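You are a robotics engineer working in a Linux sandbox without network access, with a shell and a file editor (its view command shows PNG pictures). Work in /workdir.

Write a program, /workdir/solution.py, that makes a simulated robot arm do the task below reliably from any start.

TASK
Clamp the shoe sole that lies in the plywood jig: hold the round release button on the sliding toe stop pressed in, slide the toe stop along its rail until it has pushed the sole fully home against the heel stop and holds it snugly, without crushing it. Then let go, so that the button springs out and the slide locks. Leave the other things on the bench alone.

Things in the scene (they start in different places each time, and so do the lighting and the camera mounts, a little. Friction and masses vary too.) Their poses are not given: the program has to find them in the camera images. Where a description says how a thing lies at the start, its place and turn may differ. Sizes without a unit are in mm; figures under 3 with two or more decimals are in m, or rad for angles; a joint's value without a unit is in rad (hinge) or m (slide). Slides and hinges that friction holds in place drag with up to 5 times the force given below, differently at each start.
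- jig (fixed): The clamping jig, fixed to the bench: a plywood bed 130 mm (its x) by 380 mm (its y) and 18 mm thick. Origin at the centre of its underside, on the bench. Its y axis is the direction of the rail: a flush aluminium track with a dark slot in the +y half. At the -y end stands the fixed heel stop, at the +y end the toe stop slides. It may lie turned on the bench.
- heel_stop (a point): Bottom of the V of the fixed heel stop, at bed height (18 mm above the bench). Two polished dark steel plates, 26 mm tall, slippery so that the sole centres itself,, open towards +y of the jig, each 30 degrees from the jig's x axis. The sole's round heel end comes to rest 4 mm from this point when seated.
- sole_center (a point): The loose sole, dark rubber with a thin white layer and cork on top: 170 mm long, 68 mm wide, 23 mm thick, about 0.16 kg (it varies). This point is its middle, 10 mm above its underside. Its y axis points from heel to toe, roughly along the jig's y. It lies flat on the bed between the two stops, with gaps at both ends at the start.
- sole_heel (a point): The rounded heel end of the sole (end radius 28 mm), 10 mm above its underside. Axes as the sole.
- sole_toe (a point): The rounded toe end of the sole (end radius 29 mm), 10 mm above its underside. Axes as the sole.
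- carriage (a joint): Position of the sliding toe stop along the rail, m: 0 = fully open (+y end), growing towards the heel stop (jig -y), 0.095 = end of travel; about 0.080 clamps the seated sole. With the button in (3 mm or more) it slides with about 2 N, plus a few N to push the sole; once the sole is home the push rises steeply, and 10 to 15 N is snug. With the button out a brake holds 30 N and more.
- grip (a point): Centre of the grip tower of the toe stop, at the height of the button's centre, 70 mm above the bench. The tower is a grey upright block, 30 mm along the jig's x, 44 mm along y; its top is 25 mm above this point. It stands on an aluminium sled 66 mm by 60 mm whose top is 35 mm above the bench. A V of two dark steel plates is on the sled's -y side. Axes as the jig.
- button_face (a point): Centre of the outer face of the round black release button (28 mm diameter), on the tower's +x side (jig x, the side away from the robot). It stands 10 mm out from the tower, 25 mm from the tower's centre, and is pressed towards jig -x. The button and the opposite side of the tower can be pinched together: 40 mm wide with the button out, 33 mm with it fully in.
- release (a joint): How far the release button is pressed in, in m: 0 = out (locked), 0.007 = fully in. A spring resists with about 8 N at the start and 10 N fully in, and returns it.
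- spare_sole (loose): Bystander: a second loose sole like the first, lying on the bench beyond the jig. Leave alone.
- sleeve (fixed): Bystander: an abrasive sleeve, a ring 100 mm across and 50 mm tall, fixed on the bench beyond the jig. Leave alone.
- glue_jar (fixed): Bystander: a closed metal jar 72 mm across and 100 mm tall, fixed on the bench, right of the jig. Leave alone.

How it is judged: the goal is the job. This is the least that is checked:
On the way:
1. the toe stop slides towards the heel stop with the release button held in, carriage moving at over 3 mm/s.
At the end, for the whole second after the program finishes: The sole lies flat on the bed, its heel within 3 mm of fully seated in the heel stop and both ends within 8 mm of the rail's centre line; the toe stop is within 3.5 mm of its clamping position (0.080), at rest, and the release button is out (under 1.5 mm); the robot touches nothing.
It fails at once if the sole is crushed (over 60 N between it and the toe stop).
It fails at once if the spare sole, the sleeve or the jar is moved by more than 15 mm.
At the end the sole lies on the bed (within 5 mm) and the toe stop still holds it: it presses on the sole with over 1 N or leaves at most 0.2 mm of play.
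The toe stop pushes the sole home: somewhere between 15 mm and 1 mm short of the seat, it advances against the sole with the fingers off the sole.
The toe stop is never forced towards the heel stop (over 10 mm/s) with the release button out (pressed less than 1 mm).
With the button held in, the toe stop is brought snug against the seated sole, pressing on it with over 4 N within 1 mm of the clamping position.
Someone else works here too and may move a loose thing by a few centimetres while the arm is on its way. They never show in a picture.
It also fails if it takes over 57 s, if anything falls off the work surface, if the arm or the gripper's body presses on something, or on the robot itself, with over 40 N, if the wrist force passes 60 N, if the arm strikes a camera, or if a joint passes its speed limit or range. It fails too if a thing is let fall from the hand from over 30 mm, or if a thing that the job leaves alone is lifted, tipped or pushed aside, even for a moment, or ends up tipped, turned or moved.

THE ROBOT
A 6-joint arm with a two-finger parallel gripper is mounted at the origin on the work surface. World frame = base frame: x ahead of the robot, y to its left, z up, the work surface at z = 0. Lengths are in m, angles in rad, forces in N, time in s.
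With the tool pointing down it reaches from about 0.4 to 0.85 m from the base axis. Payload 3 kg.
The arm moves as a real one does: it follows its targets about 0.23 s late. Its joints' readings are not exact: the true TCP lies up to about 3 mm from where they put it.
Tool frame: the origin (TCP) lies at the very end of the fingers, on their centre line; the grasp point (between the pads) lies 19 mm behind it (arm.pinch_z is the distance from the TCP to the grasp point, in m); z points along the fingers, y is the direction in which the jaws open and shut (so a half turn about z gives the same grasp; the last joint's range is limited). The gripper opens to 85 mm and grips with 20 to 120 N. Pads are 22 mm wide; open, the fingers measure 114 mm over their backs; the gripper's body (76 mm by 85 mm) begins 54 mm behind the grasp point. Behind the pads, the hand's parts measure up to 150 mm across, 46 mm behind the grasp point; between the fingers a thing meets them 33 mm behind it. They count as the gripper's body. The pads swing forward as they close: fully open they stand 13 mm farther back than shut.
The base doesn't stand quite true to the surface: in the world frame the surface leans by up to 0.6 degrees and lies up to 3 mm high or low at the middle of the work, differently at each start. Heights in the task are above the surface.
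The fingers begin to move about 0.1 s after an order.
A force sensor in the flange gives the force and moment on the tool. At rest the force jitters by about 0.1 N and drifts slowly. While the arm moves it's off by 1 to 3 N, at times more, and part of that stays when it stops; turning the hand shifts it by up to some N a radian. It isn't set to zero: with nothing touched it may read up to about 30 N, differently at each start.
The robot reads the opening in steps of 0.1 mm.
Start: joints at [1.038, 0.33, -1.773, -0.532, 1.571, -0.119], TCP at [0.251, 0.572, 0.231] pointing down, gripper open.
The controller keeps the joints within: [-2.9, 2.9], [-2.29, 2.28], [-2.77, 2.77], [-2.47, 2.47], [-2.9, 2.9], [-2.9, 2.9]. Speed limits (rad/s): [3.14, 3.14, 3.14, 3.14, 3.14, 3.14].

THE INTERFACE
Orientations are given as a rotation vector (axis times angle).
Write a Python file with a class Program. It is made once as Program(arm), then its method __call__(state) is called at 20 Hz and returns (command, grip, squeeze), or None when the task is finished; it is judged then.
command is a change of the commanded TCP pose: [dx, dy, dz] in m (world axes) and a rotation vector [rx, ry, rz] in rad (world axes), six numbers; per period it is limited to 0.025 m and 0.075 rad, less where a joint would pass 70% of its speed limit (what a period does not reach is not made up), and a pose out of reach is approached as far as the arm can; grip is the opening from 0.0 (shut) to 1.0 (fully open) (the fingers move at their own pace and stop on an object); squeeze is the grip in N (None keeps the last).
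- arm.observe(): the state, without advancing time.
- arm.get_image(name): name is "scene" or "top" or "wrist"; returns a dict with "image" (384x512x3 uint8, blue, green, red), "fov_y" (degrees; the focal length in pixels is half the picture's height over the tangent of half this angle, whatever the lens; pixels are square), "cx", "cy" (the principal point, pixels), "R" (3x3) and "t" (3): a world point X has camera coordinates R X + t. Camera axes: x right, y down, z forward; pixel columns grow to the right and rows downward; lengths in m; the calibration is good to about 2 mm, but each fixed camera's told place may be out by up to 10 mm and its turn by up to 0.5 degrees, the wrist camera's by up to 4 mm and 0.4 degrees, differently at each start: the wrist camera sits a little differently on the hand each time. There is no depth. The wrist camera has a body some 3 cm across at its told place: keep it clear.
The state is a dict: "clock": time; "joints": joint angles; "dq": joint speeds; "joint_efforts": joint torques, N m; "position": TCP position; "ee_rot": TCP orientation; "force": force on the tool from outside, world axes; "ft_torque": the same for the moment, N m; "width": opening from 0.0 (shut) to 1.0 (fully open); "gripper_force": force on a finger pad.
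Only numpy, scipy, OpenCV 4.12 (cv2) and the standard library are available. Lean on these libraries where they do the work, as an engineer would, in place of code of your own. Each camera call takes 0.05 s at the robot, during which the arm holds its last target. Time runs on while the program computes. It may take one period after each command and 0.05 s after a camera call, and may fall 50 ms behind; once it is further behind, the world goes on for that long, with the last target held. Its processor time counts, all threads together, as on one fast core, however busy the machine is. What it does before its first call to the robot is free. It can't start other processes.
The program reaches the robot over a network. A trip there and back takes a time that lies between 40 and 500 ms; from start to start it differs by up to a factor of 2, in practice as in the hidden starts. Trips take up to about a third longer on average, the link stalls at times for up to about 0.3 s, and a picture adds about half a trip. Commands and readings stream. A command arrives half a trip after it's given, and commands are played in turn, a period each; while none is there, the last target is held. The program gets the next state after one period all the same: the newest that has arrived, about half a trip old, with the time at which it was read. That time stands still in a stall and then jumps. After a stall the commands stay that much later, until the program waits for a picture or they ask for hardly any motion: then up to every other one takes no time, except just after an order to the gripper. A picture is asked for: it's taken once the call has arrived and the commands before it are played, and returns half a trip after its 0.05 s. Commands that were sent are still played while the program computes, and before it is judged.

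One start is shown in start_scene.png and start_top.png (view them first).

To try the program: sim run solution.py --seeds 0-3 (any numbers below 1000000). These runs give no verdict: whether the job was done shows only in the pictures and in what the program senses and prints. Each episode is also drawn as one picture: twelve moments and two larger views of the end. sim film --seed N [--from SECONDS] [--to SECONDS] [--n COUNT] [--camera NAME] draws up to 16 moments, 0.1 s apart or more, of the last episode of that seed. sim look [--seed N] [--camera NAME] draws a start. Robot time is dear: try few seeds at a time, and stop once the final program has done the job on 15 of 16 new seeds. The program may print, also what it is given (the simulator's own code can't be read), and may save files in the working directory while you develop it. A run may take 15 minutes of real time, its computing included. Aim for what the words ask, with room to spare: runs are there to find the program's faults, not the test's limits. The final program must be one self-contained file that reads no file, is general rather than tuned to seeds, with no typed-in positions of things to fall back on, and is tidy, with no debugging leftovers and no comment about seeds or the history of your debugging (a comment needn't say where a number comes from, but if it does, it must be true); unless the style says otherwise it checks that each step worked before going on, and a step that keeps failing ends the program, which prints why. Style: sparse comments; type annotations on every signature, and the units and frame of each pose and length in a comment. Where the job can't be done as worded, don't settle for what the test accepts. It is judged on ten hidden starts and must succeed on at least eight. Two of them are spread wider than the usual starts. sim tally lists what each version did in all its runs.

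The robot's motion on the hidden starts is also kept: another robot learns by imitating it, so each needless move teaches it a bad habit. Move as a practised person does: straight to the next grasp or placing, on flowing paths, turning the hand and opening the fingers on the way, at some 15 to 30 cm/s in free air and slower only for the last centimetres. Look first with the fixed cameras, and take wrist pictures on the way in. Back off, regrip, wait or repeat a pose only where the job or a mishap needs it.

View /workdir/start_scene.png

View /workdir/start_top.png

```bash
cd /workdir; ls -la; sim --help; sim run --help; sim look --help; sim film --help; nproc; python3 -V
```

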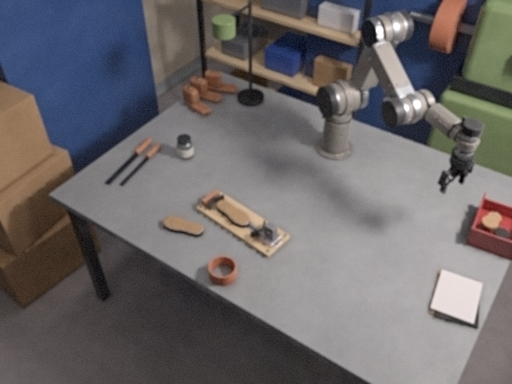

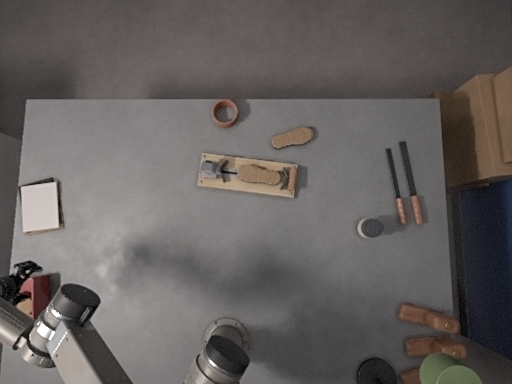

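```text
total 524
drwxr-xr-x  3 agent agent   4096 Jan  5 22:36 .
drwxr-xr-x 23 root  root    4096 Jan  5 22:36 ..
drwxr-xr-x  2 agent agent   4096 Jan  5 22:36 pics
-rw-r--r--  1 agent agent 278197 Jan  1  1970 start_scene.png
-rw-r--r--  1 agent agent 244142 Jan  1  1970 start_top.png
usage: sim [-h] {run,look,film,tally} ...

positional arguments:
  {run,look,film,tally}

options:
  -h, --help            show this help message and exit
usage: sim run [-h] [--seeds SEEDS] [--film] program

positional arguments:
  program

options:
  -h, --help     show this help message and exit
  --seeds SEEDS
  --film
usage: sim look [-h] [--seed SEED] [--camera CAMERA]

options:
  -h, --help       show this help message and exit
  --seed SEED
  --camera CAMERA
usage: sim film [-h] [--seed SEED] [--from START] [--to STOP] [--n N]
                [--camera CAMERA]

options:
  -h, --help       show this help message and exit
  --seed SEED
  --from START
  --to STOP
  --n N
  --camera CAMERA
4
Python 3.13.15
```

```bash
cd /workdir; for s in 0 1 2 3; do sim look --seed $s --camera top; done; sim look --seed 0 --camera wrist; sim look --seed 0; ls -la pics; sim tally; python3 -c "import cv2,scipy;print(cv2.__version__)"
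```

```text
picture: /workdir/pics/look_1.png
picture: /workdir/pics/look_2.png
picture: /workdir/pics/look_3.png
picture: /workdir/pics/look_4.png
picture: /workdir/pics/look_5.png
picture: /workdir/pics/look_6.png
total 1492
drwxr-xr-x 2 agent agent   4096 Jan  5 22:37 .
drwxr-xr-x 3 agent agent   4096 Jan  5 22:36 ..
-rw-r--r-- 1 agent agent 247476 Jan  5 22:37 look_1.png
-rw-r--r-- 1 agent agent 241931 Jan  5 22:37 look_2.png
-rw-r--r-- 1 agent agent 248119 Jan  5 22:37 look_3.png
-rw-r--r-- 1 agent agent 245530 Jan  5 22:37 look_4.png
-rw-r--r-- 1 agent agent 252175 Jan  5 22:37 look_5.png
-rw-r--r-- 1 agent agent 273768 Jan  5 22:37 look_6.png
no runs yet
4.12.0
```

```bash
cd /workdir; python3 -c "
import cv2,numpy as np
I=[cv2.imread(f'pics/look_{i}.png') for i in range(1,7)]
cv2.imwrite('m.png',np.vstack([np.hstack(I[:3]),np.hstack(I[3:])]))
a=cv2.imread('start_top.png')[135:215,185:315];b=cv2.imread('start_scene.png')[180:265,180:310]
cv2.imwrite('z.png',cv2.resize(np.vstack([a,b]),None,fx=7,fy=7,interpolation=cv2.INTER_CUBIC))
"
```

View /workdir/m.png

View /workdir/z.png

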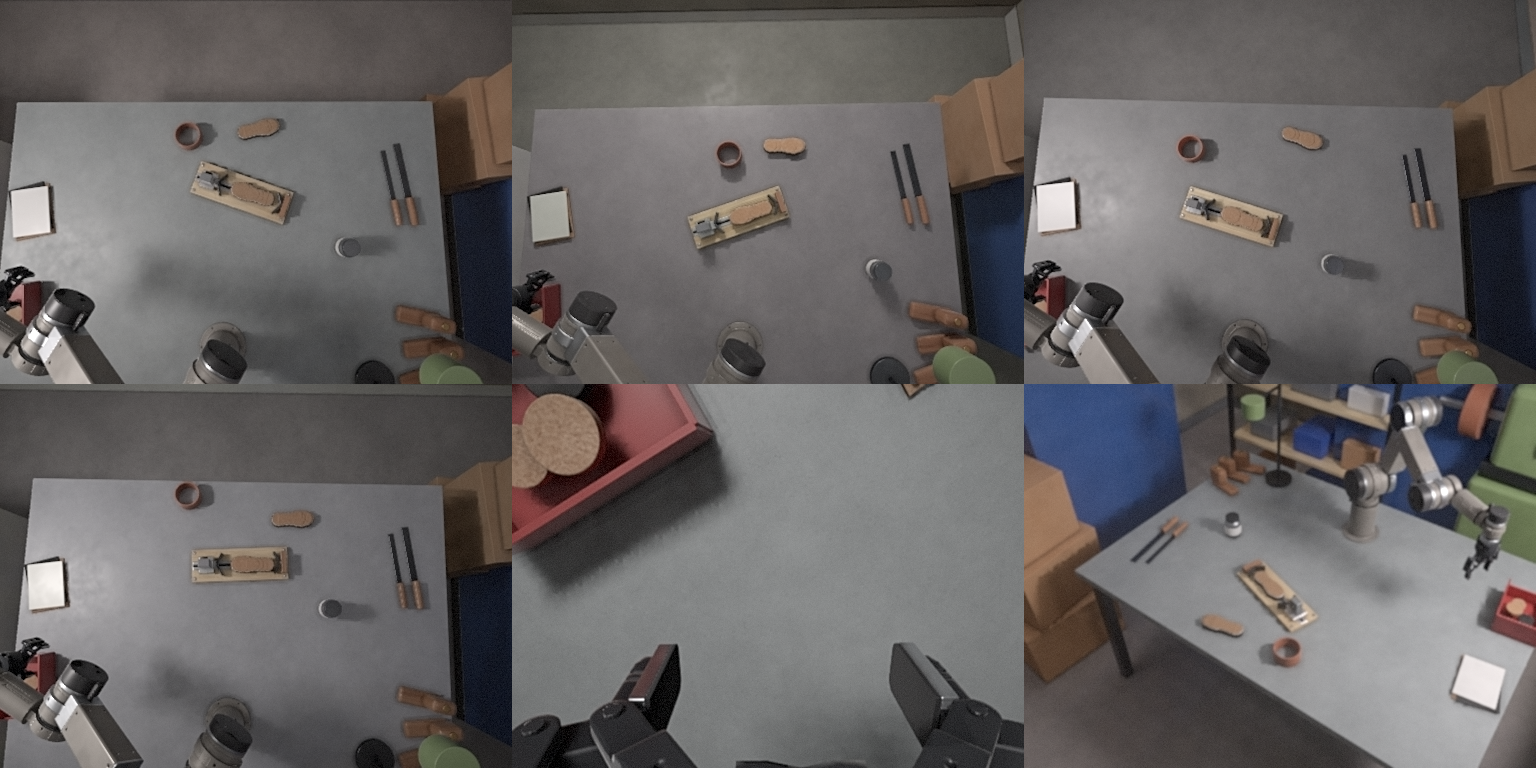

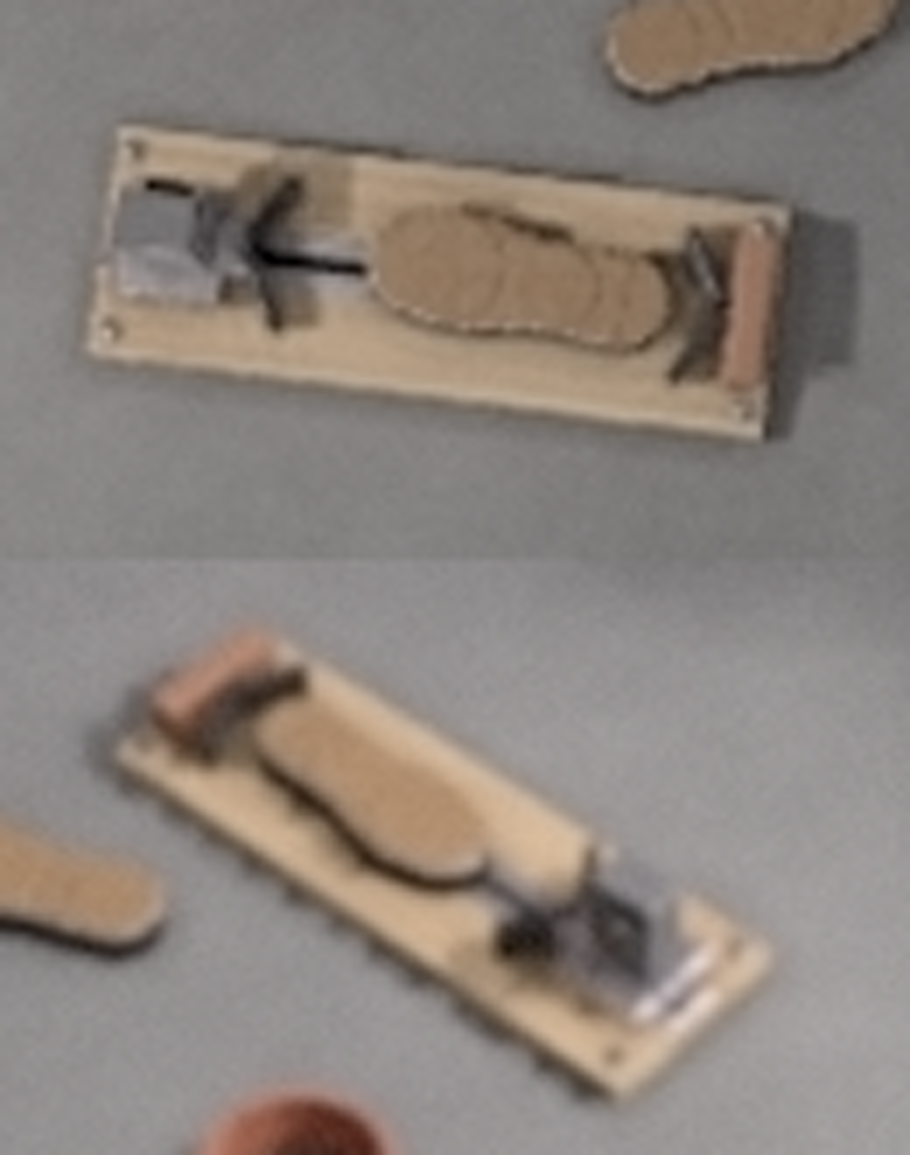

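```bash
cd /workdir; mkdir -p data; cat > probe0.py <<'E'
import pickle,time,numpy as np
class Program:
    def __init__(s,arm):
        s.arm=arm
    def __call__(s,st):
        d={'st':st}
        for n in ('top','scene','wrist'):
            d[n]=s.arm.get_image(n); print(n,{k:v for k,v in d[n].items() if k!='image'}, s.arm.observe()['clock'])
        print(st,s.arm.pinch_z)
        pickle.dump(d,open(f'/workdir/data/p0_{time.time_ns()}.pkl','wb'))
        return None
E
sim run probe0.py --seeds 0-1; ls data
```

```text
seed 0: ran (2.7 s)
  peaks (forces smoothed over 0.04 s; joint_speed as a share of its limit): {'wrist_N': 0.02, 'joint_speed': 0.0}
  printed:
    top {'fov_y': 63.814118345244715, 'cx': 256.18491169958867, 'cy': 194.83848145922488, 'R': array([[-0.01017324, -0.99994049, -0.00394065],
           [-0.99167081,  0.01059497, -0.12836182],
           [ 0.12839594,  0.00260197, -0.99171957]]), 't': array([-0.11983537,  0.56587384,  1.14381316])} 0.3333
    scene {'fov_y': 40.01933721737051, 'cx': 246.77478468638986, 'cy': 194.26077529556062, 'R': array([[-0.58501971,  0.81086753,  0.01567759],
           [ 0.55617324,  0.41518375, -0.71992623],
           [-0.59027388, -0.41245158, -0.6938735 ]]), 't': array([ 0.394522  , -0.20515457,  2.43572815])} 0.8
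    wrist {'fov_y': 56.245625314647704, 'cx': 253.39240315883637, 'cy': 187.7437851741382, 'R': array([[ 0.91592537, -0.40134676, -0.00121889],
           [-0.3825248 , -0.87388234,  0.30000738],
           [-0.12147216, -0.27431811, -0.9539361 ]]), 't': array([0.00706325, 0.55699959, 0.56627073])} 1.25
    {'clock': 0.0, 'joints': array([ 1.03802712,  0.33038181, -1.77326767, -0.5316693 ,  1.57080005,
           -0.11901687]), 'dq': array([ 1.30747797e-03, -8.56511513e-04, -2.06034903e-03, -5.51012039e-04,
           -2.33471326e-03,  8.48446395e-05]), 'joint_efforts': array([-7.18328721e-02, -4.94663359e+01,  2.29230224e+01, -5.64980983e+00,
           -2.52773286e-03,  5.32074033e-03]), 'position': array([0.25117731, 0.57204982, 0.23073689]), 'ee_rot': array([ 2.62992950e+00,  1.71749665e+00, -1.66901661e-03]), 'force': array([  4.31043309,   7.65366522, -12.77963766]), 'ft_torque': array([ 0.18040122, -0.24356459, -0.08356767]), 'gripper_force': 0.0, 'width': 0.9998126463700234} 0.0187
seed 1: ran (2.3 s)
  peaks (forces smoothed over 0.04 s; joint_speed as a share of its limit): {'wrist_N': 0.02, 'joint_speed': 0.0}
  printed:
    top {'fov_y': 63.814118345244715, 'cx': 256.18491169958867, 'cy': 194.83848145922488, 'R': array([[-0.01991617, -0.99978695, -0.00542154],
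           [-0.99134896,  0.02045113, -0.12964947],
           [ 0.12973273,  0.00279251, -0.99154507]]), 't': array([-0.09470114,  0.55786386,  1.16090838])} 0.2333
    scene {'fov_y': 40.01933721737051, 'cx': 246.77478468638986, 'cy': 194.26077529556062, 'R': array([[-0.57491898,  0.81812373,  0.01190469],
           [ 0.55562386,  0.40105064, -0.72831346],
           [-0.60062491, -0.41210671, -0.6851407 ]]), 't': array([ 0.39585545, -0.2292875 ,  2.40446757])} 0.5583
    wrist {'fov_y': 56.245625314647704, 'cx': 253.39240315883637, 'cy': 187.7437851741382, 'R': array([[ 0.91596785, -0.40124981, -0.00121988],
           [-0.38243184, -0.87392251,  0.30000889],
           [-0.12144459, -0.27433197, -0.95393563]]), 't': array([0.00706467, 0.55699788, 0.56627286])} 0.9083
    {'clock': 0.0, 'joints': array([ 1.03814125,  0.33038841, -1.77328037, -0.53167623,  1.57080298,
           -0.11899597]), 'dq': array([-0.00060587,  0.0004399 , -0.00249159, -0.00081899,  0.00284786,
            0.00241824]), 'joint_efforts': array([-2.94238734e-01, -4.91805259e+01,  2.30346321e+01, -5.65644124e+00,
            8.37587127e-03,  1.22936194e-02]), 'position': array([0.2511096 , 0.57207569, 0.23072802]), 'ee_rot': array([ 2.62984698e+00,  1.71761763e+00, -1.68840434e-03]), 'force': array([ 0.96543152, -7.74634763, -3.30754075]), 'ft_torque': array([-0.06775457,  0.03993439, -0.09069825]), 'gripper_force': 0.0, 'width': 0.9998126463700234} 0.0187
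2 run
p0_1799188676361147385.pkl
p0_1799188676530404485.pkl
```

```bash
cd /workdir; cat > probe1.py <<'E'
import pickle,time,numpy as np,cv2
from scipy.spatial.transform import Rotation as Rot
def K(v):
    f=192/np.tan(np.radians(v['fov_y'])/2); return np.array([[f,0,v['cx']],[0,f,v['cy']],[0,0,1]])
def back(v,px,z):
    c=-v['R'].T@v['t']; d=np.c_[px,np.ones(len(px))]@np.linalg.inv(K(v)).T@v['R']
    return c+d*((z-c[2])/d[:,2:])
def coarse(v):
    lab=cv2.cvtColor(cv2.GaussianBlur(v['image'],(0,0),.7),cv2.COLOR_BGR2LAB).astype(float)
    b=lab[...,2]-np.median(lab[120:330,100:420,2])
    cs,_=cv2.findContours(cv2.morphologyEx((b>8).astype(np.uint8),cv2.MORPH_CLOSE,np.ones((3,3))),cv2.RETR_EXTERNAL,cv2.CHAIN_APPROX_NONE)
    best=None
    for c in cs:
        if len(c)<80: continue
        (x,y),(w,h),a=cv2.minAreaRect((back(v,c[:,0],.018)[:,:2]*1000).astype(np.float32))
        if w>h: w,h,a=h,w,a+90
        e=abs(w-130)+abs(h-380)
        if best is None or e<best[0]: best=(e,x/1e3,y/1e3,np.radians((a+90)%180-90),w,h)
    return best
class Program:
    def __init__(s,arm):
        s.arm=arm; s.g=s.run()
    def __call__(s,st):
        s.st=st
        return next(s.g,None)
    def move(s,p,R,T):
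        p0,R0=s.p,s.R; rv=(R*R0.inv()).as_rotvec(); n=int(T*20); u0=0
        for i in range(1,n+1):
            t=i/n;u=t*t*(3-2*t)
            yield np.r_[(p-p0)*(u-u0),rv*(u-u0)],1.0,None
            u0=u
        s.p,s.R=p,R
        for i in range(8): yield np.zeros(6),1.0,None
    def run(s):
        d={n:s.arm.get_image(n) for n in('top','scene')}
        b=coarse(d['top']);print(b);d['coarse']=b
        _,x,y,a,_,_=b
        s.p=s.st['position'];s.R=Rot.from_rotvec(s.st['ee_rot'])
        ex=np.array([np.cos(a),np.sin(a),0]);ey=np.array([-ex[1],ex[0],0]);o=np.array([x,y,0])
        R=Rot.from_matrix(np.c_[ey,ex,[0,0,-1]])
        d['w']=[]
        for yy,z,T in((.21,.22,2.5),(.16,.17,.7),(.145,.125,.6)):
            yield from s.move(o+yy*ey+[0,0,z],R,T)
            v=s.arm.get_image('wrist');v['st']=s.arm.observe();d['w'].append(v)
            print(s.p,v['st']['position'],v['st']['force'])
        pickle.dump(d,open(f'/workdir/data/p1_{time.time_ns()}.pkl','wb'))
E
sim run probe1.py --seeds 0-3; python3 -c "
import pickle,glob,cv2,numpy as np
cv2.imwrite('m.png',np.vstack([np.hstack([v['image'] for v in pickle.load(open(f,'rb'))['w']]) for f in sorted(glob.glob('data/p1*'))]))"
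```

View /workdir/m.png

```text
seed 0: ran (8.72 s, 0.05 s of it while the program computed)
  peaks (forces smoothed over 0.04 s; joint_speed as a share of its limit): {'wrist_N': 0.86, 'joint_speed': 0.21}
  printed:
    (5.1134033203125, 0.5798543701171875, -0.06757090759277344, np.float64(-0.3456980168843517), 131.98788452148438, 376.8744812011719)
    [0.6510136  0.13000532 0.22      ] [0.65105928 0.13013015 0.22063282] [  3.551458     8.68157376 -12.91765309]
    [0.63407093 0.08296336 0.17      ] [0.63428917 0.08333268 0.17073163] [  4.04308983   7.84610499 -12.67758861]
    [0.62898812 0.06885077 0.125     ] [0.62916665 0.0691356  0.12569866] [  3.87016798   8.49115008 -12.95135291]
seed 1: ran (8.05 s, 0.05 s of it while the program computed)
  peaks (forces smoothed over 0.04 s; joint_speed as a share of its limit): {'wrist_N': 0.82, 'joint_speed': 0.28}
  printed:
    (5.648712158203125, 0.47495529174804685, 0.013817596435546874, np.float64(0.315472237065902), 134.6683349609375, 379.0196228027344)
    [0.40979955 0.21345409 0.22      ] [0.41002319 0.2134892  0.22057747] [ 2.29046346 -3.7475636  -4.16122983]
    [0.42531282 0.16592159 0.17      ] [0.42553726 0.16627573 0.17094858] [ 2.44389366 -4.20181746 -2.44144218]
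    [0.4299668  0.15166184 0.125     ] [0.4301774  0.15191997 0.12574551] [ 2.93034863 -4.82476807 -2.93461454]
seed 2: ran (7.94 s, 0.05 s of it while the program computed)
  peaks (forces smoothed over 0.04 s; joint_speed as a share of its limit): {'wrist_N': 0.79, 'joint_speed': 0.16}
  printed:
    (2.62054443359375, 0.484265380859375, 0.0692779541015625, np.float64(-0.288001430816112), 132.51242065429688, 379.8918762207031)
    [0.54391305 0.27062878 0.22      ] [0.54400566 0.27077094 0.22061715] [ -0.55936016  -2.51179134 -10.49329893]
    [0.52971123 0.22268811 0.17      ] [0.52993532 0.22312748 0.17079308] [ -0.1181782   -2.53805597 -10.65999928]
    [0.52545068 0.20830591 0.125     ] [0.52560961 0.20864879 0.12577755] [ -0.32514095  -3.03200599 -11.06981702]
seed 3: ran (8.2 s, 0.06 s of it while the program computed)
  peaks (forces smoothed over 0.04 s; joint_speed as a share of its limit): {'wrist_N': 0.84, 'joint_speed': 0.26}
  printed:
    (5.617645263671875, 0.6006600341796875, -0.03286933898925781, np.float64(0.05854789047781872), 131.50851440429688, 375.890869140625)
    [0.588372   0.17677084 0.22      ] [0.58829976 0.17691286 0.22068165] [ 2.90247716  0.96857164 -0.00444183]
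    [0.59129772 0.12685651 0.17      ] [0.59136503 0.12728334 0.17075655] [3.1037399  0.89737328 0.20581932]
    [0.59217544 0.11188221 0.125     ] [0.59224225 0.11221665 0.12575274] [3.11300555 0.92227178 1.29526678]
seed 0 drawn, picture: /workdir/pics/film_6_0.png
seed 1 drawn, picture: /workdir/pics/film_6_1.png
seed 2 drawn, picture: /workdir/pics/film_6_2.png
seed 3 drawn, picture: /workdir/pics/film_6_3.png
4 run
```

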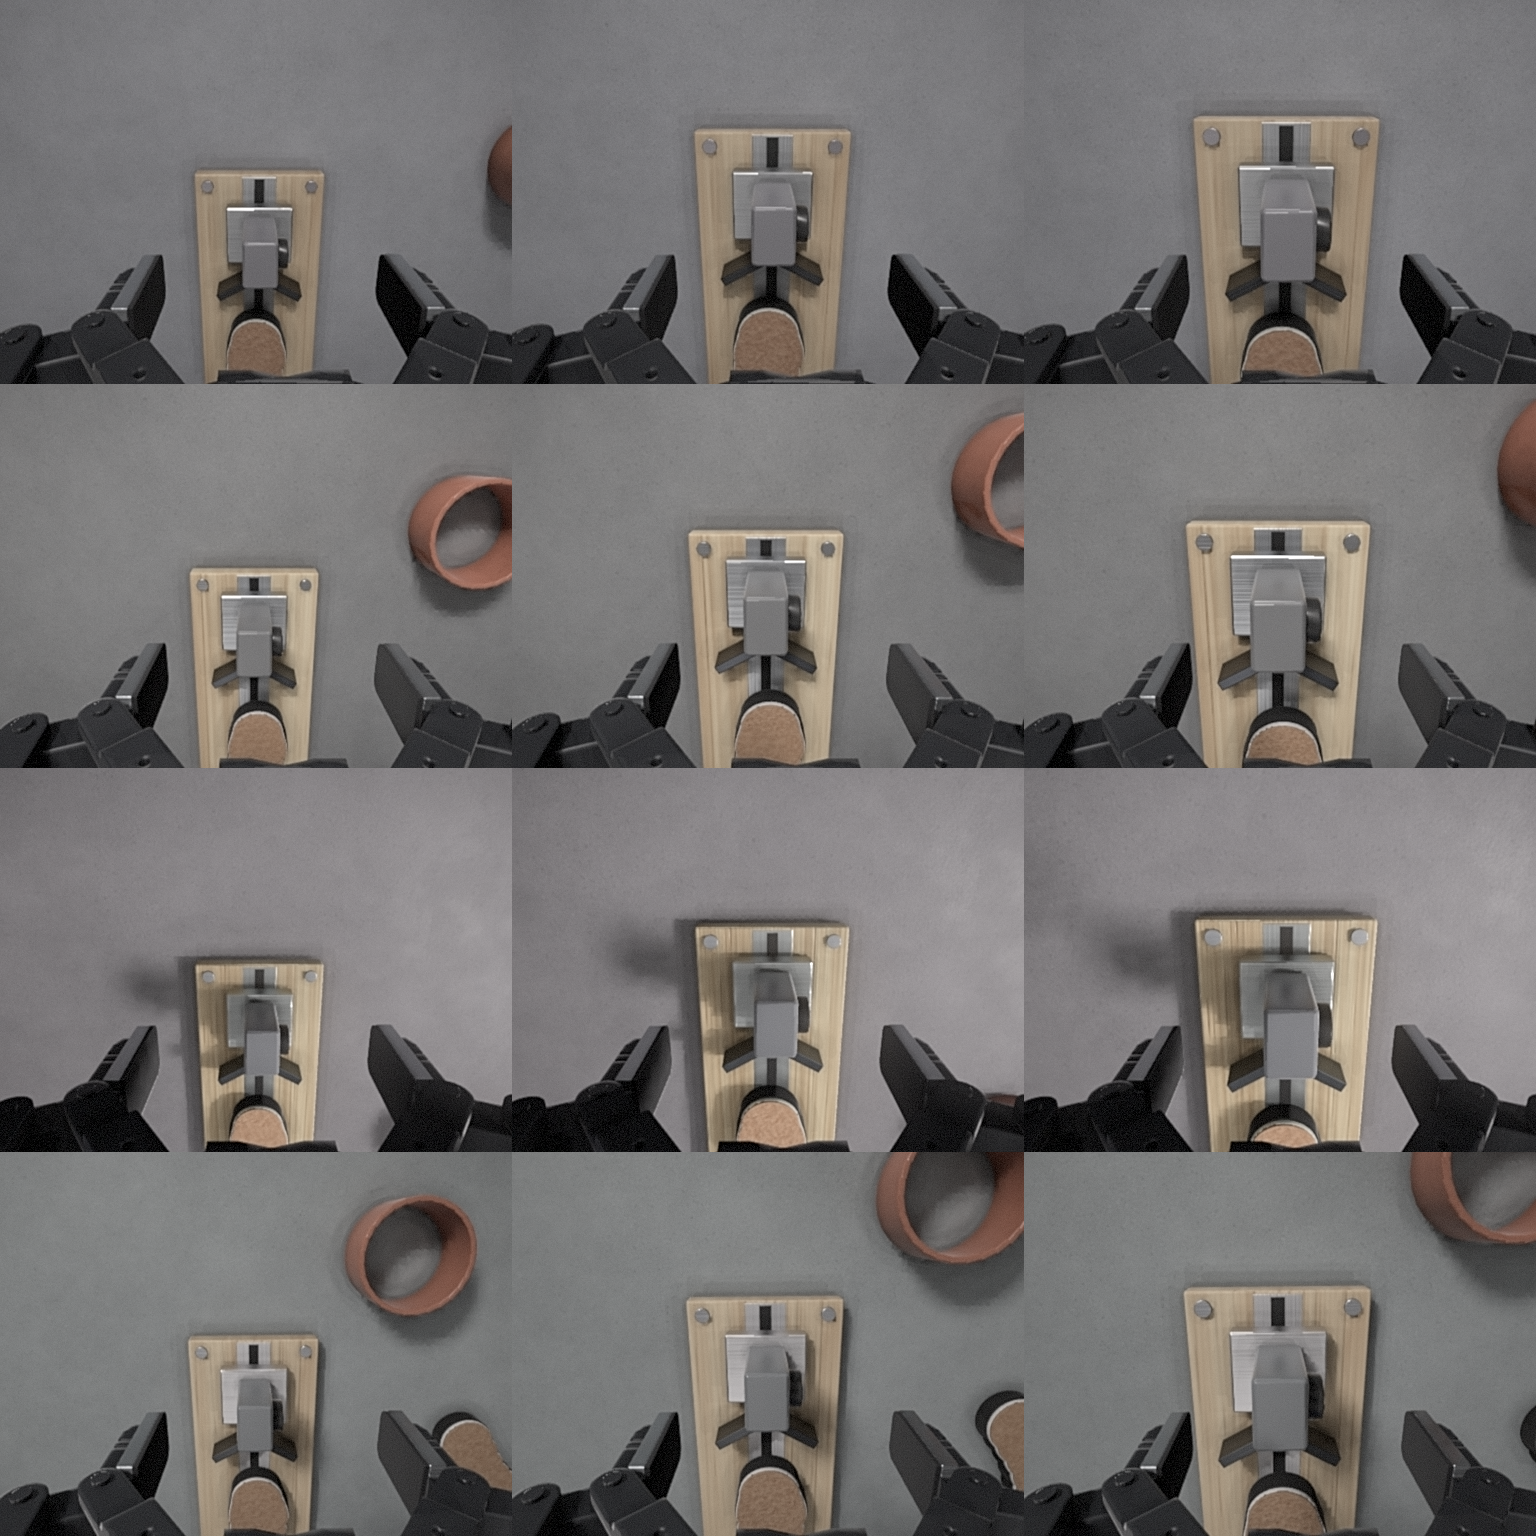

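```bash
cd /workdir; ls data; cat > rect.py <<'E'
import pickle,glob,cv2,numpy as np
from probe1 import K
rows=[];zs=[]
for f in sorted(glob.glob('data/p1*')):
    d=pickle.load(open(f,'rb'))
    zs.append(cv2.resize(d['w'][1]['image'][110:384,165:355],None,fx=4,fy=4,interpolation=cv2.INTER_CUBIC))
cv2.imwrite('z.png',np.vstack([np.hstack(zs[:2])[:850],np.hstack(zs[2:])[80:930]]))
E
python3 rect.py
```

View /workdir/z.png

```text
p0_1799188676361147385.pkl
p0_1799188676530404485.pkl
p1_1799188697776151469.pkl
p1_1799188697781261519.pkl
p1_1799188697984615386.pkl
p1_1799188698207795493.pkl
```

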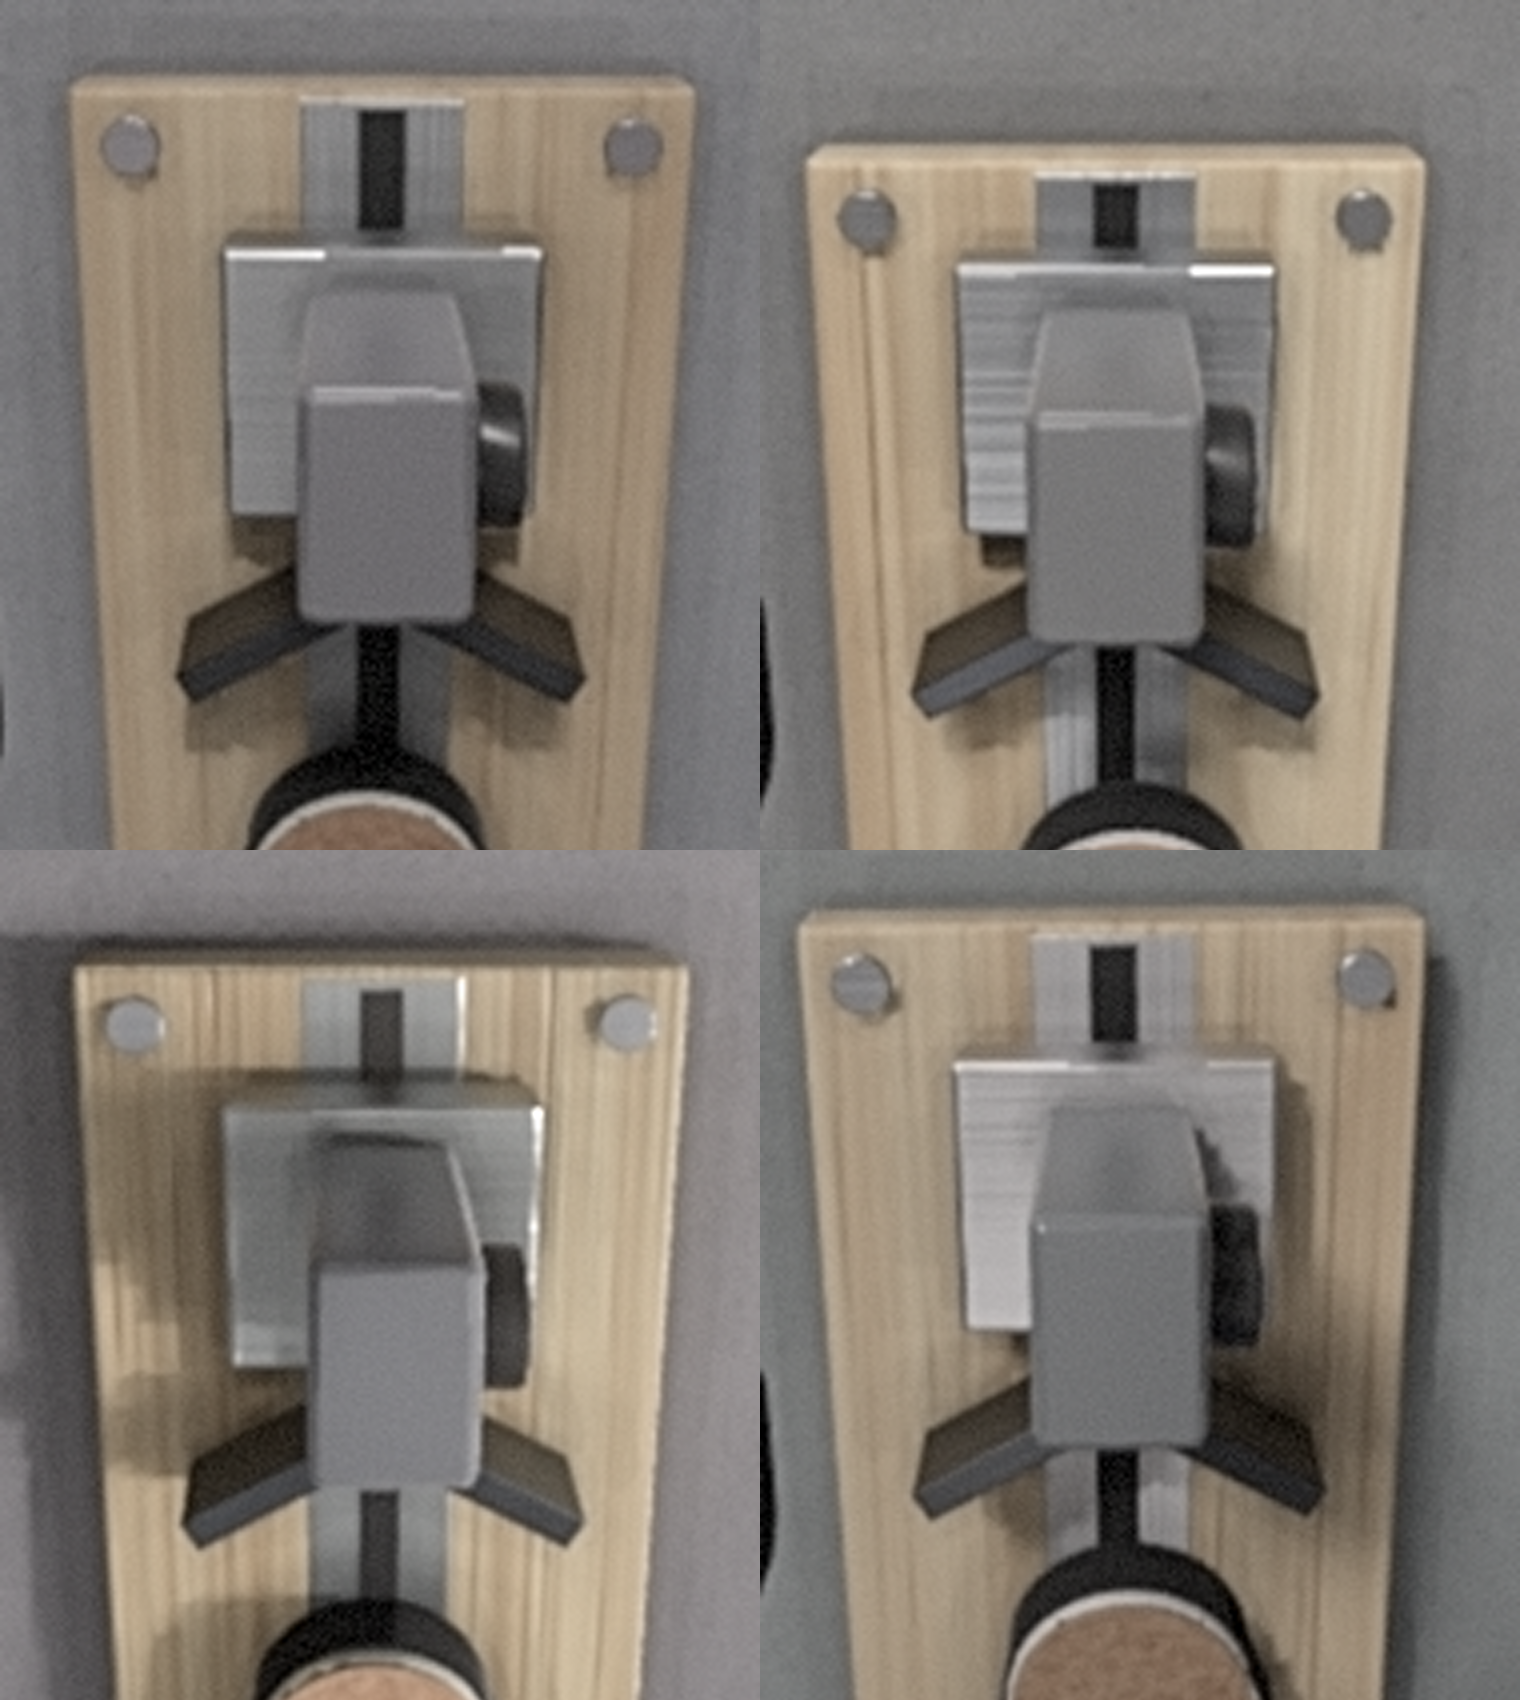

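```bash
cd /workdir; cat > rect.py <<'E'
import pickle,glob,cv2,numpy as np
from scipy.ndimage import map_coordinates,gaussian_filter1d
from scipy.optimize import least_squares
from probe1 import K,back
def proj(v,X):
    c=(X@v['R'].T+v['t'])@K(v).T; return c[...,:2]/c[...,2:]
def W(q,P):
    c,s=np.cos(q[3]),np.sin(q[3]); return P@np.array([[c,s,0],[-s,c,0],[0,0,1]])+q[:3]
def wood(im):
    f=cv2.GaussianBlur(im.astype(np.float32),(0,0),.7); return (f[...,2]-f[...,0])/(f.sum(2)+30)
def samp(I,px): return map_coordinates(I,[px[...,1],px[...,0]],order=1,mode='nearest')
def fit(v,q,top=False):
    I=wood(v['image']); ys=np.linspace(-.18 if top else .02,.18,40); xs=np.r_[np.linspace(-.058,-.022,12),np.linspace(.022,.058,12)]
    P=[(s*.065,y,.018) for s in(-1,1) for y in ys]+[(x,.19,.018 if top else 0) for x in xs]; N=[(s,0,0) for s in(-1,1) for y in ys]+[(0,1,0)]*24
    if top: P+=[(x,-.19,.018) for x in xs];N+=[(0,-1,0)]*24
    P=np.array(P);N=np.array(N,float)
    for r in(.02,.005):
        o=np.arange(-r,r,.00025); px=proj(v,W(q,P[:,None]+o[None,:,None]*N[:,None]))
        g=gaussian_filter1d(samp(I,px),8 if top else 4,axis=1,order=1); hit=px[np.arange(len(P)),g.argmin(1)]
        def res(q):
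            X=W(q,P); n=W(q,N)-q[:3]
            return np.r_[((back(v,hit,X[:,2:])-X)*n).sum(1),q[2]*(1 if top else .05)]*1e3
        s=least_squares(res,q,loss='soft_l1',f_scale=.5,x_scale=[1e-3,1e-3,1e-3,1e-2]);q=s.x
    return q,np.median(abs(s.fun))
if __name__=='__main__':
  rows=[]
  for f in sorted(glob.glob('data/p1*')):
    d=pickle.load(open(f,'rb'));b=d['coarse'];q0=np.array([b[1],b[2],0,b[3]]);print('coarse',np.round(q0*[1e3,1e3,1e3,57.3],2))
    q,e=fit(d['top'],q0,True);print('top',np.round(q*[1e3,1e3,1e3,57.3],2),e)
    for v in d['w']:
        q,e=fit(v,q0);print(np.round(q*[1e3,1e3,1e3,57.3],2),e)
    row=[]
    for z in(.018,.044,.095):
        X,Y=np.meshgrid(np.arange(-.07,.07,.00033333),np.arange(.2,.03,-.00033333))
        px=proj(v,W(q,np.dstack([X,Y,X*0+z]))).astype(np.float32)
        im=cv2.remap(v['image'],px,None,cv2.INTER_CUBIC)
        for k in range(0,510,30):
            im[k,::4]=(0,255,255);cv2.putText(im,str(200-k//3),(0,k+10),0,.35,(0,0,255))
        im[::4,::30]=(0,255,255)
        row.append(im)
    rows.append(np.hstack(row))
  cv2.imwrite('z.png',np.vstack(rows[1:3]))
E
python3 rect.py
```

View /workdir/z.png

```text
coarse [600.66 -32.87   0.     3.35]
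top [593.92 -36.26  35.96   3.41] 0.586384675357162
[598.17 -28.88   3.43   3.34] 0.042536426137682146
[598.44 -29.27   1.47   3.31] 0.0501207717961709
[ 5.9885e+02 -2.9280e+01  1.2000e-01  3.3000e+00] 0.011324694286551605
coarse [484.27  69.28   0.   -16.5 ]
top [481.5   60.74  52.33 -16.56] 1.201378332775985
[475.01  63.07   7.78 -16.53] 0.03158010634901134
[474.7   61.79   4.86 -16.48] 0.02422958946325068
[474.54  61.14   2.73 -16.49] 0.0056873356317658575
coarse [474.96  13.82   0.    18.08]
top [468.75  14.11  11.68  18.38] 0.385915407071968
[478.69  -3.49  11.02  18.1 ] 0.10361384517013636
[479.13  -4.54   7.29  18.08] 0.15370003599918322
[479.8   -5.51   4.31  18.11] 0.19172814857179582
coarse [579.85 -67.57   0.   -19.81]
top [572.21 -69.18  41.15 -19.73] 0.9403778972328825
[571.43 -72.14  12.2  -19.32] 0.12067199084468365
[571.27 -73.31   9.34 -19.33] 0.09341634767610811
[571.53 -73.69   7.15 -19.33] 0.13103151939649466
```

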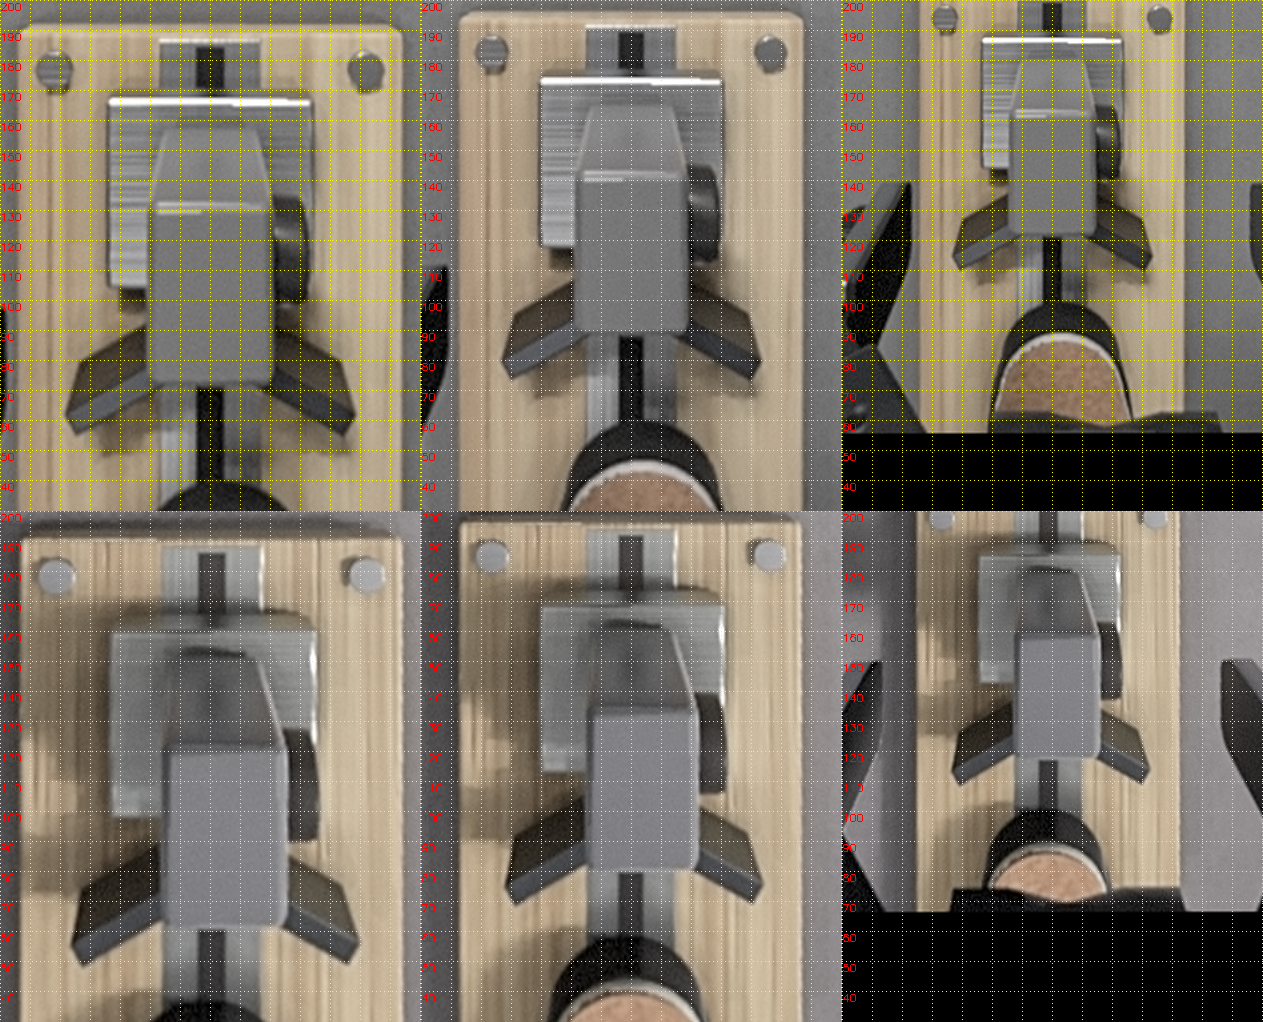

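```bash
cd /workdir; cat > rect2.py <<'E'
from rect import *
np.set_printoptions(suppress=True)
def fit2(v,q,mode):
    f=v['image'].astype(np.float32);I=cv2.GaussianBlur(f[...,2]-f[...,0],(0,0),.8)
    ys=np.linspace(.02,.165,30); xs=np.r_[np.linspace(-.042,-.022,6),np.linspace(.022,.042,6)]
    S=[(s*.065,y,.018,s,0,0) for s in(-1,1) for y in ys];E=[(x,.19,.009,0,1,0) for x in xs]
    B=[(s*.053+.006*np.cos(a),.178+.006*np.sin(a),.02,-np.cos(a),-np.sin(a),0) for s in(-1,1) for a in np.arange(16)*np.pi/8]
    for r,M in((.02,S+E),(.004,{0:S+E,1:S+B,2:B}[mode]),(.003,{0:S+E,1:S+B,2:B}[mode])):
        M=np.array(M);P,N=M[:,:3],M[:,3:]
        o=np.arange(-r,r,.0002); px=proj(v,W(q,P[:,None]+o[None,:,None]*N[:,None]))
        g=gaussian_filter1d(samp(I,px),4,axis=1,order=1,mode='nearest'); hit=px[np.arange(len(P)),g.argmin(1)]
        def res(q):
            X=W(q,P); n=W(q,N)-q[:3]
            return ((back(v,hit,X[:,2:])-X)*n).sum(1)*1e3
        s=least_squares(res,q,loss='soft_l1',f_scale=.5,x_scale=[1e-3,1e-3,1e-3,1e-2]);q=s.x
    return q,np.round([np.mean(abs(s.fun)),s.fun[-32:].mean()],2)
rows=[]
for f in sorted(glob.glob('data/p1*')):
    d=pickle.load(open(f,'rb'));b=d['coarse'];q0=np.array([b[1],b[2],0,b[3]]);print()
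    for m in (0,2,1):
      for v in d['w']:
        q,e=fit2(v,q0,m);print(m,np.round(q*[1e3,1e3,1e3,57.3],2),e)
    row=[]
    for z in(.018,.044,.095):
        X,Y=np.meshgrid(np.arange(-.07,.07,.00033333),np.arange(.2,.06,-.00033333))
        px=proj(v,W(q,np.dstack([X,Y,X*0+z]))).astype(np.float32)
        im=cv2.remap(v['image'],px,None,cv2.INTER_CUBIC)
        for k in range(0,420,30):
            im[k,::4]=(0,255,255);cv2.putText(im,str(200-k//3),(0,k+10),0,.35,(0,0,255))
        im[::4,::30]=(0,255,255)
        row.append(im)
    rows.append(np.hstack(row))
cv2.imwrite('z.png',np.vstack(rows[1:3]))
E
python3 rect2.py
```

View /workdir/z.png

```text

0 [598.29 -28.63  -1.2    3.35] [ 0.04 -0.  ]
0 [598.56 -29.29  -1.6    3.31] [ 0.03 -0.  ]
0 [599.   -29.2   -1.78   3.34] [ 0.01 -0.  ]
2 [598.62 -32.23  -6.22   3.34] [ 0.21 -0.02]
2 [598.72 -30.91  -5.58   3.31] [ 0.11 -0.05]
2 [598.93 -30.56  -4.75   3.27] [ 0.22 -0.22]
1 [598.42 -30.84  -1.71   3.34] [0.23 0.07]
1 [598.69 -30.23  -2.02   3.33] [0.21 0.01]
1 [599.08 -30.2   -2.28   3.33] [ 0.2  -0.14]

0 [474.49  61.84   0.2  -16.51] [0.04 0.01]
0 [474.3   61.17  -0.46 -16.5 ] [0.05 0.02]
0 [474.27  60.98  -0.9  -16.51] [0.03 0.01]
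2 [473.48  57.18  -5.92 -16.42] [0.23 0.14]
2 [473.59  58.47  -4.57 -16.49] [ 0.19 -0.03]
2 [473.7   58.87  -3.84 -16.52] [ 0.2  -0.16]
1 [473.67  59.28  -0.25 -16.55] [0.24 0.18]
1 [473.74  59.37  -0.91 -16.53] [0.22 0.06]
1 [473.76  59.42  -1.25 -16.54] [ 0.21 -0.08]

0 [480.34  -7.15   1.02  18.18] [0.1  0.01]
0 [480.33  -6.95   0.19  18.12] [ 0.06 -0.01]
0 [480.68  -6.92  -0.53  18.14] [0.06 0.01]
2 [481.67  -7.89  -5.59  18.44] [ 0.17 -0.12]
2 [481.04  -6.66  -4.32  18.36] [ 0.2  -0.17]
2 [481.12  -6.12  -3.38  18.33] [ 0.28 -0.26]
1 [480.04  -6.08   0.4   18.2 ] [0.28 0.04]
1 [480.05  -5.84  -0.28  18.17] [ 0.24 -0.06]
1 [480.3   -5.72  -0.83  18.15] [ 0.21 -0.16]

0 [570.92 -72.79   4.09 -19.28] [0.07 0.02]
0 [570.95 -73.48   3.48 -19.28] [0.04 0.01]
0 [571.35 -73.56   3.08 -19.28] [0.02 0.  ]
2 [570.39 -77.18  -1.88 -19.06] [ 0.19 -0.02]
2 [571.13 -75.93  -0.67 -19.06] [ 0.19 -0.12]
2 [571.36 -75.58   0.1  -19.17] [ 0.26 -0.22]
1 [570.12 -75.01   3.54 -19.31] [0.25 0.1 ]
1 [570.49 -74.67   3.12 -19.32] [0.23 0.01]
1 [570.87 -74.75   2.7  -19.34] [ 0.21 -0.14]
```

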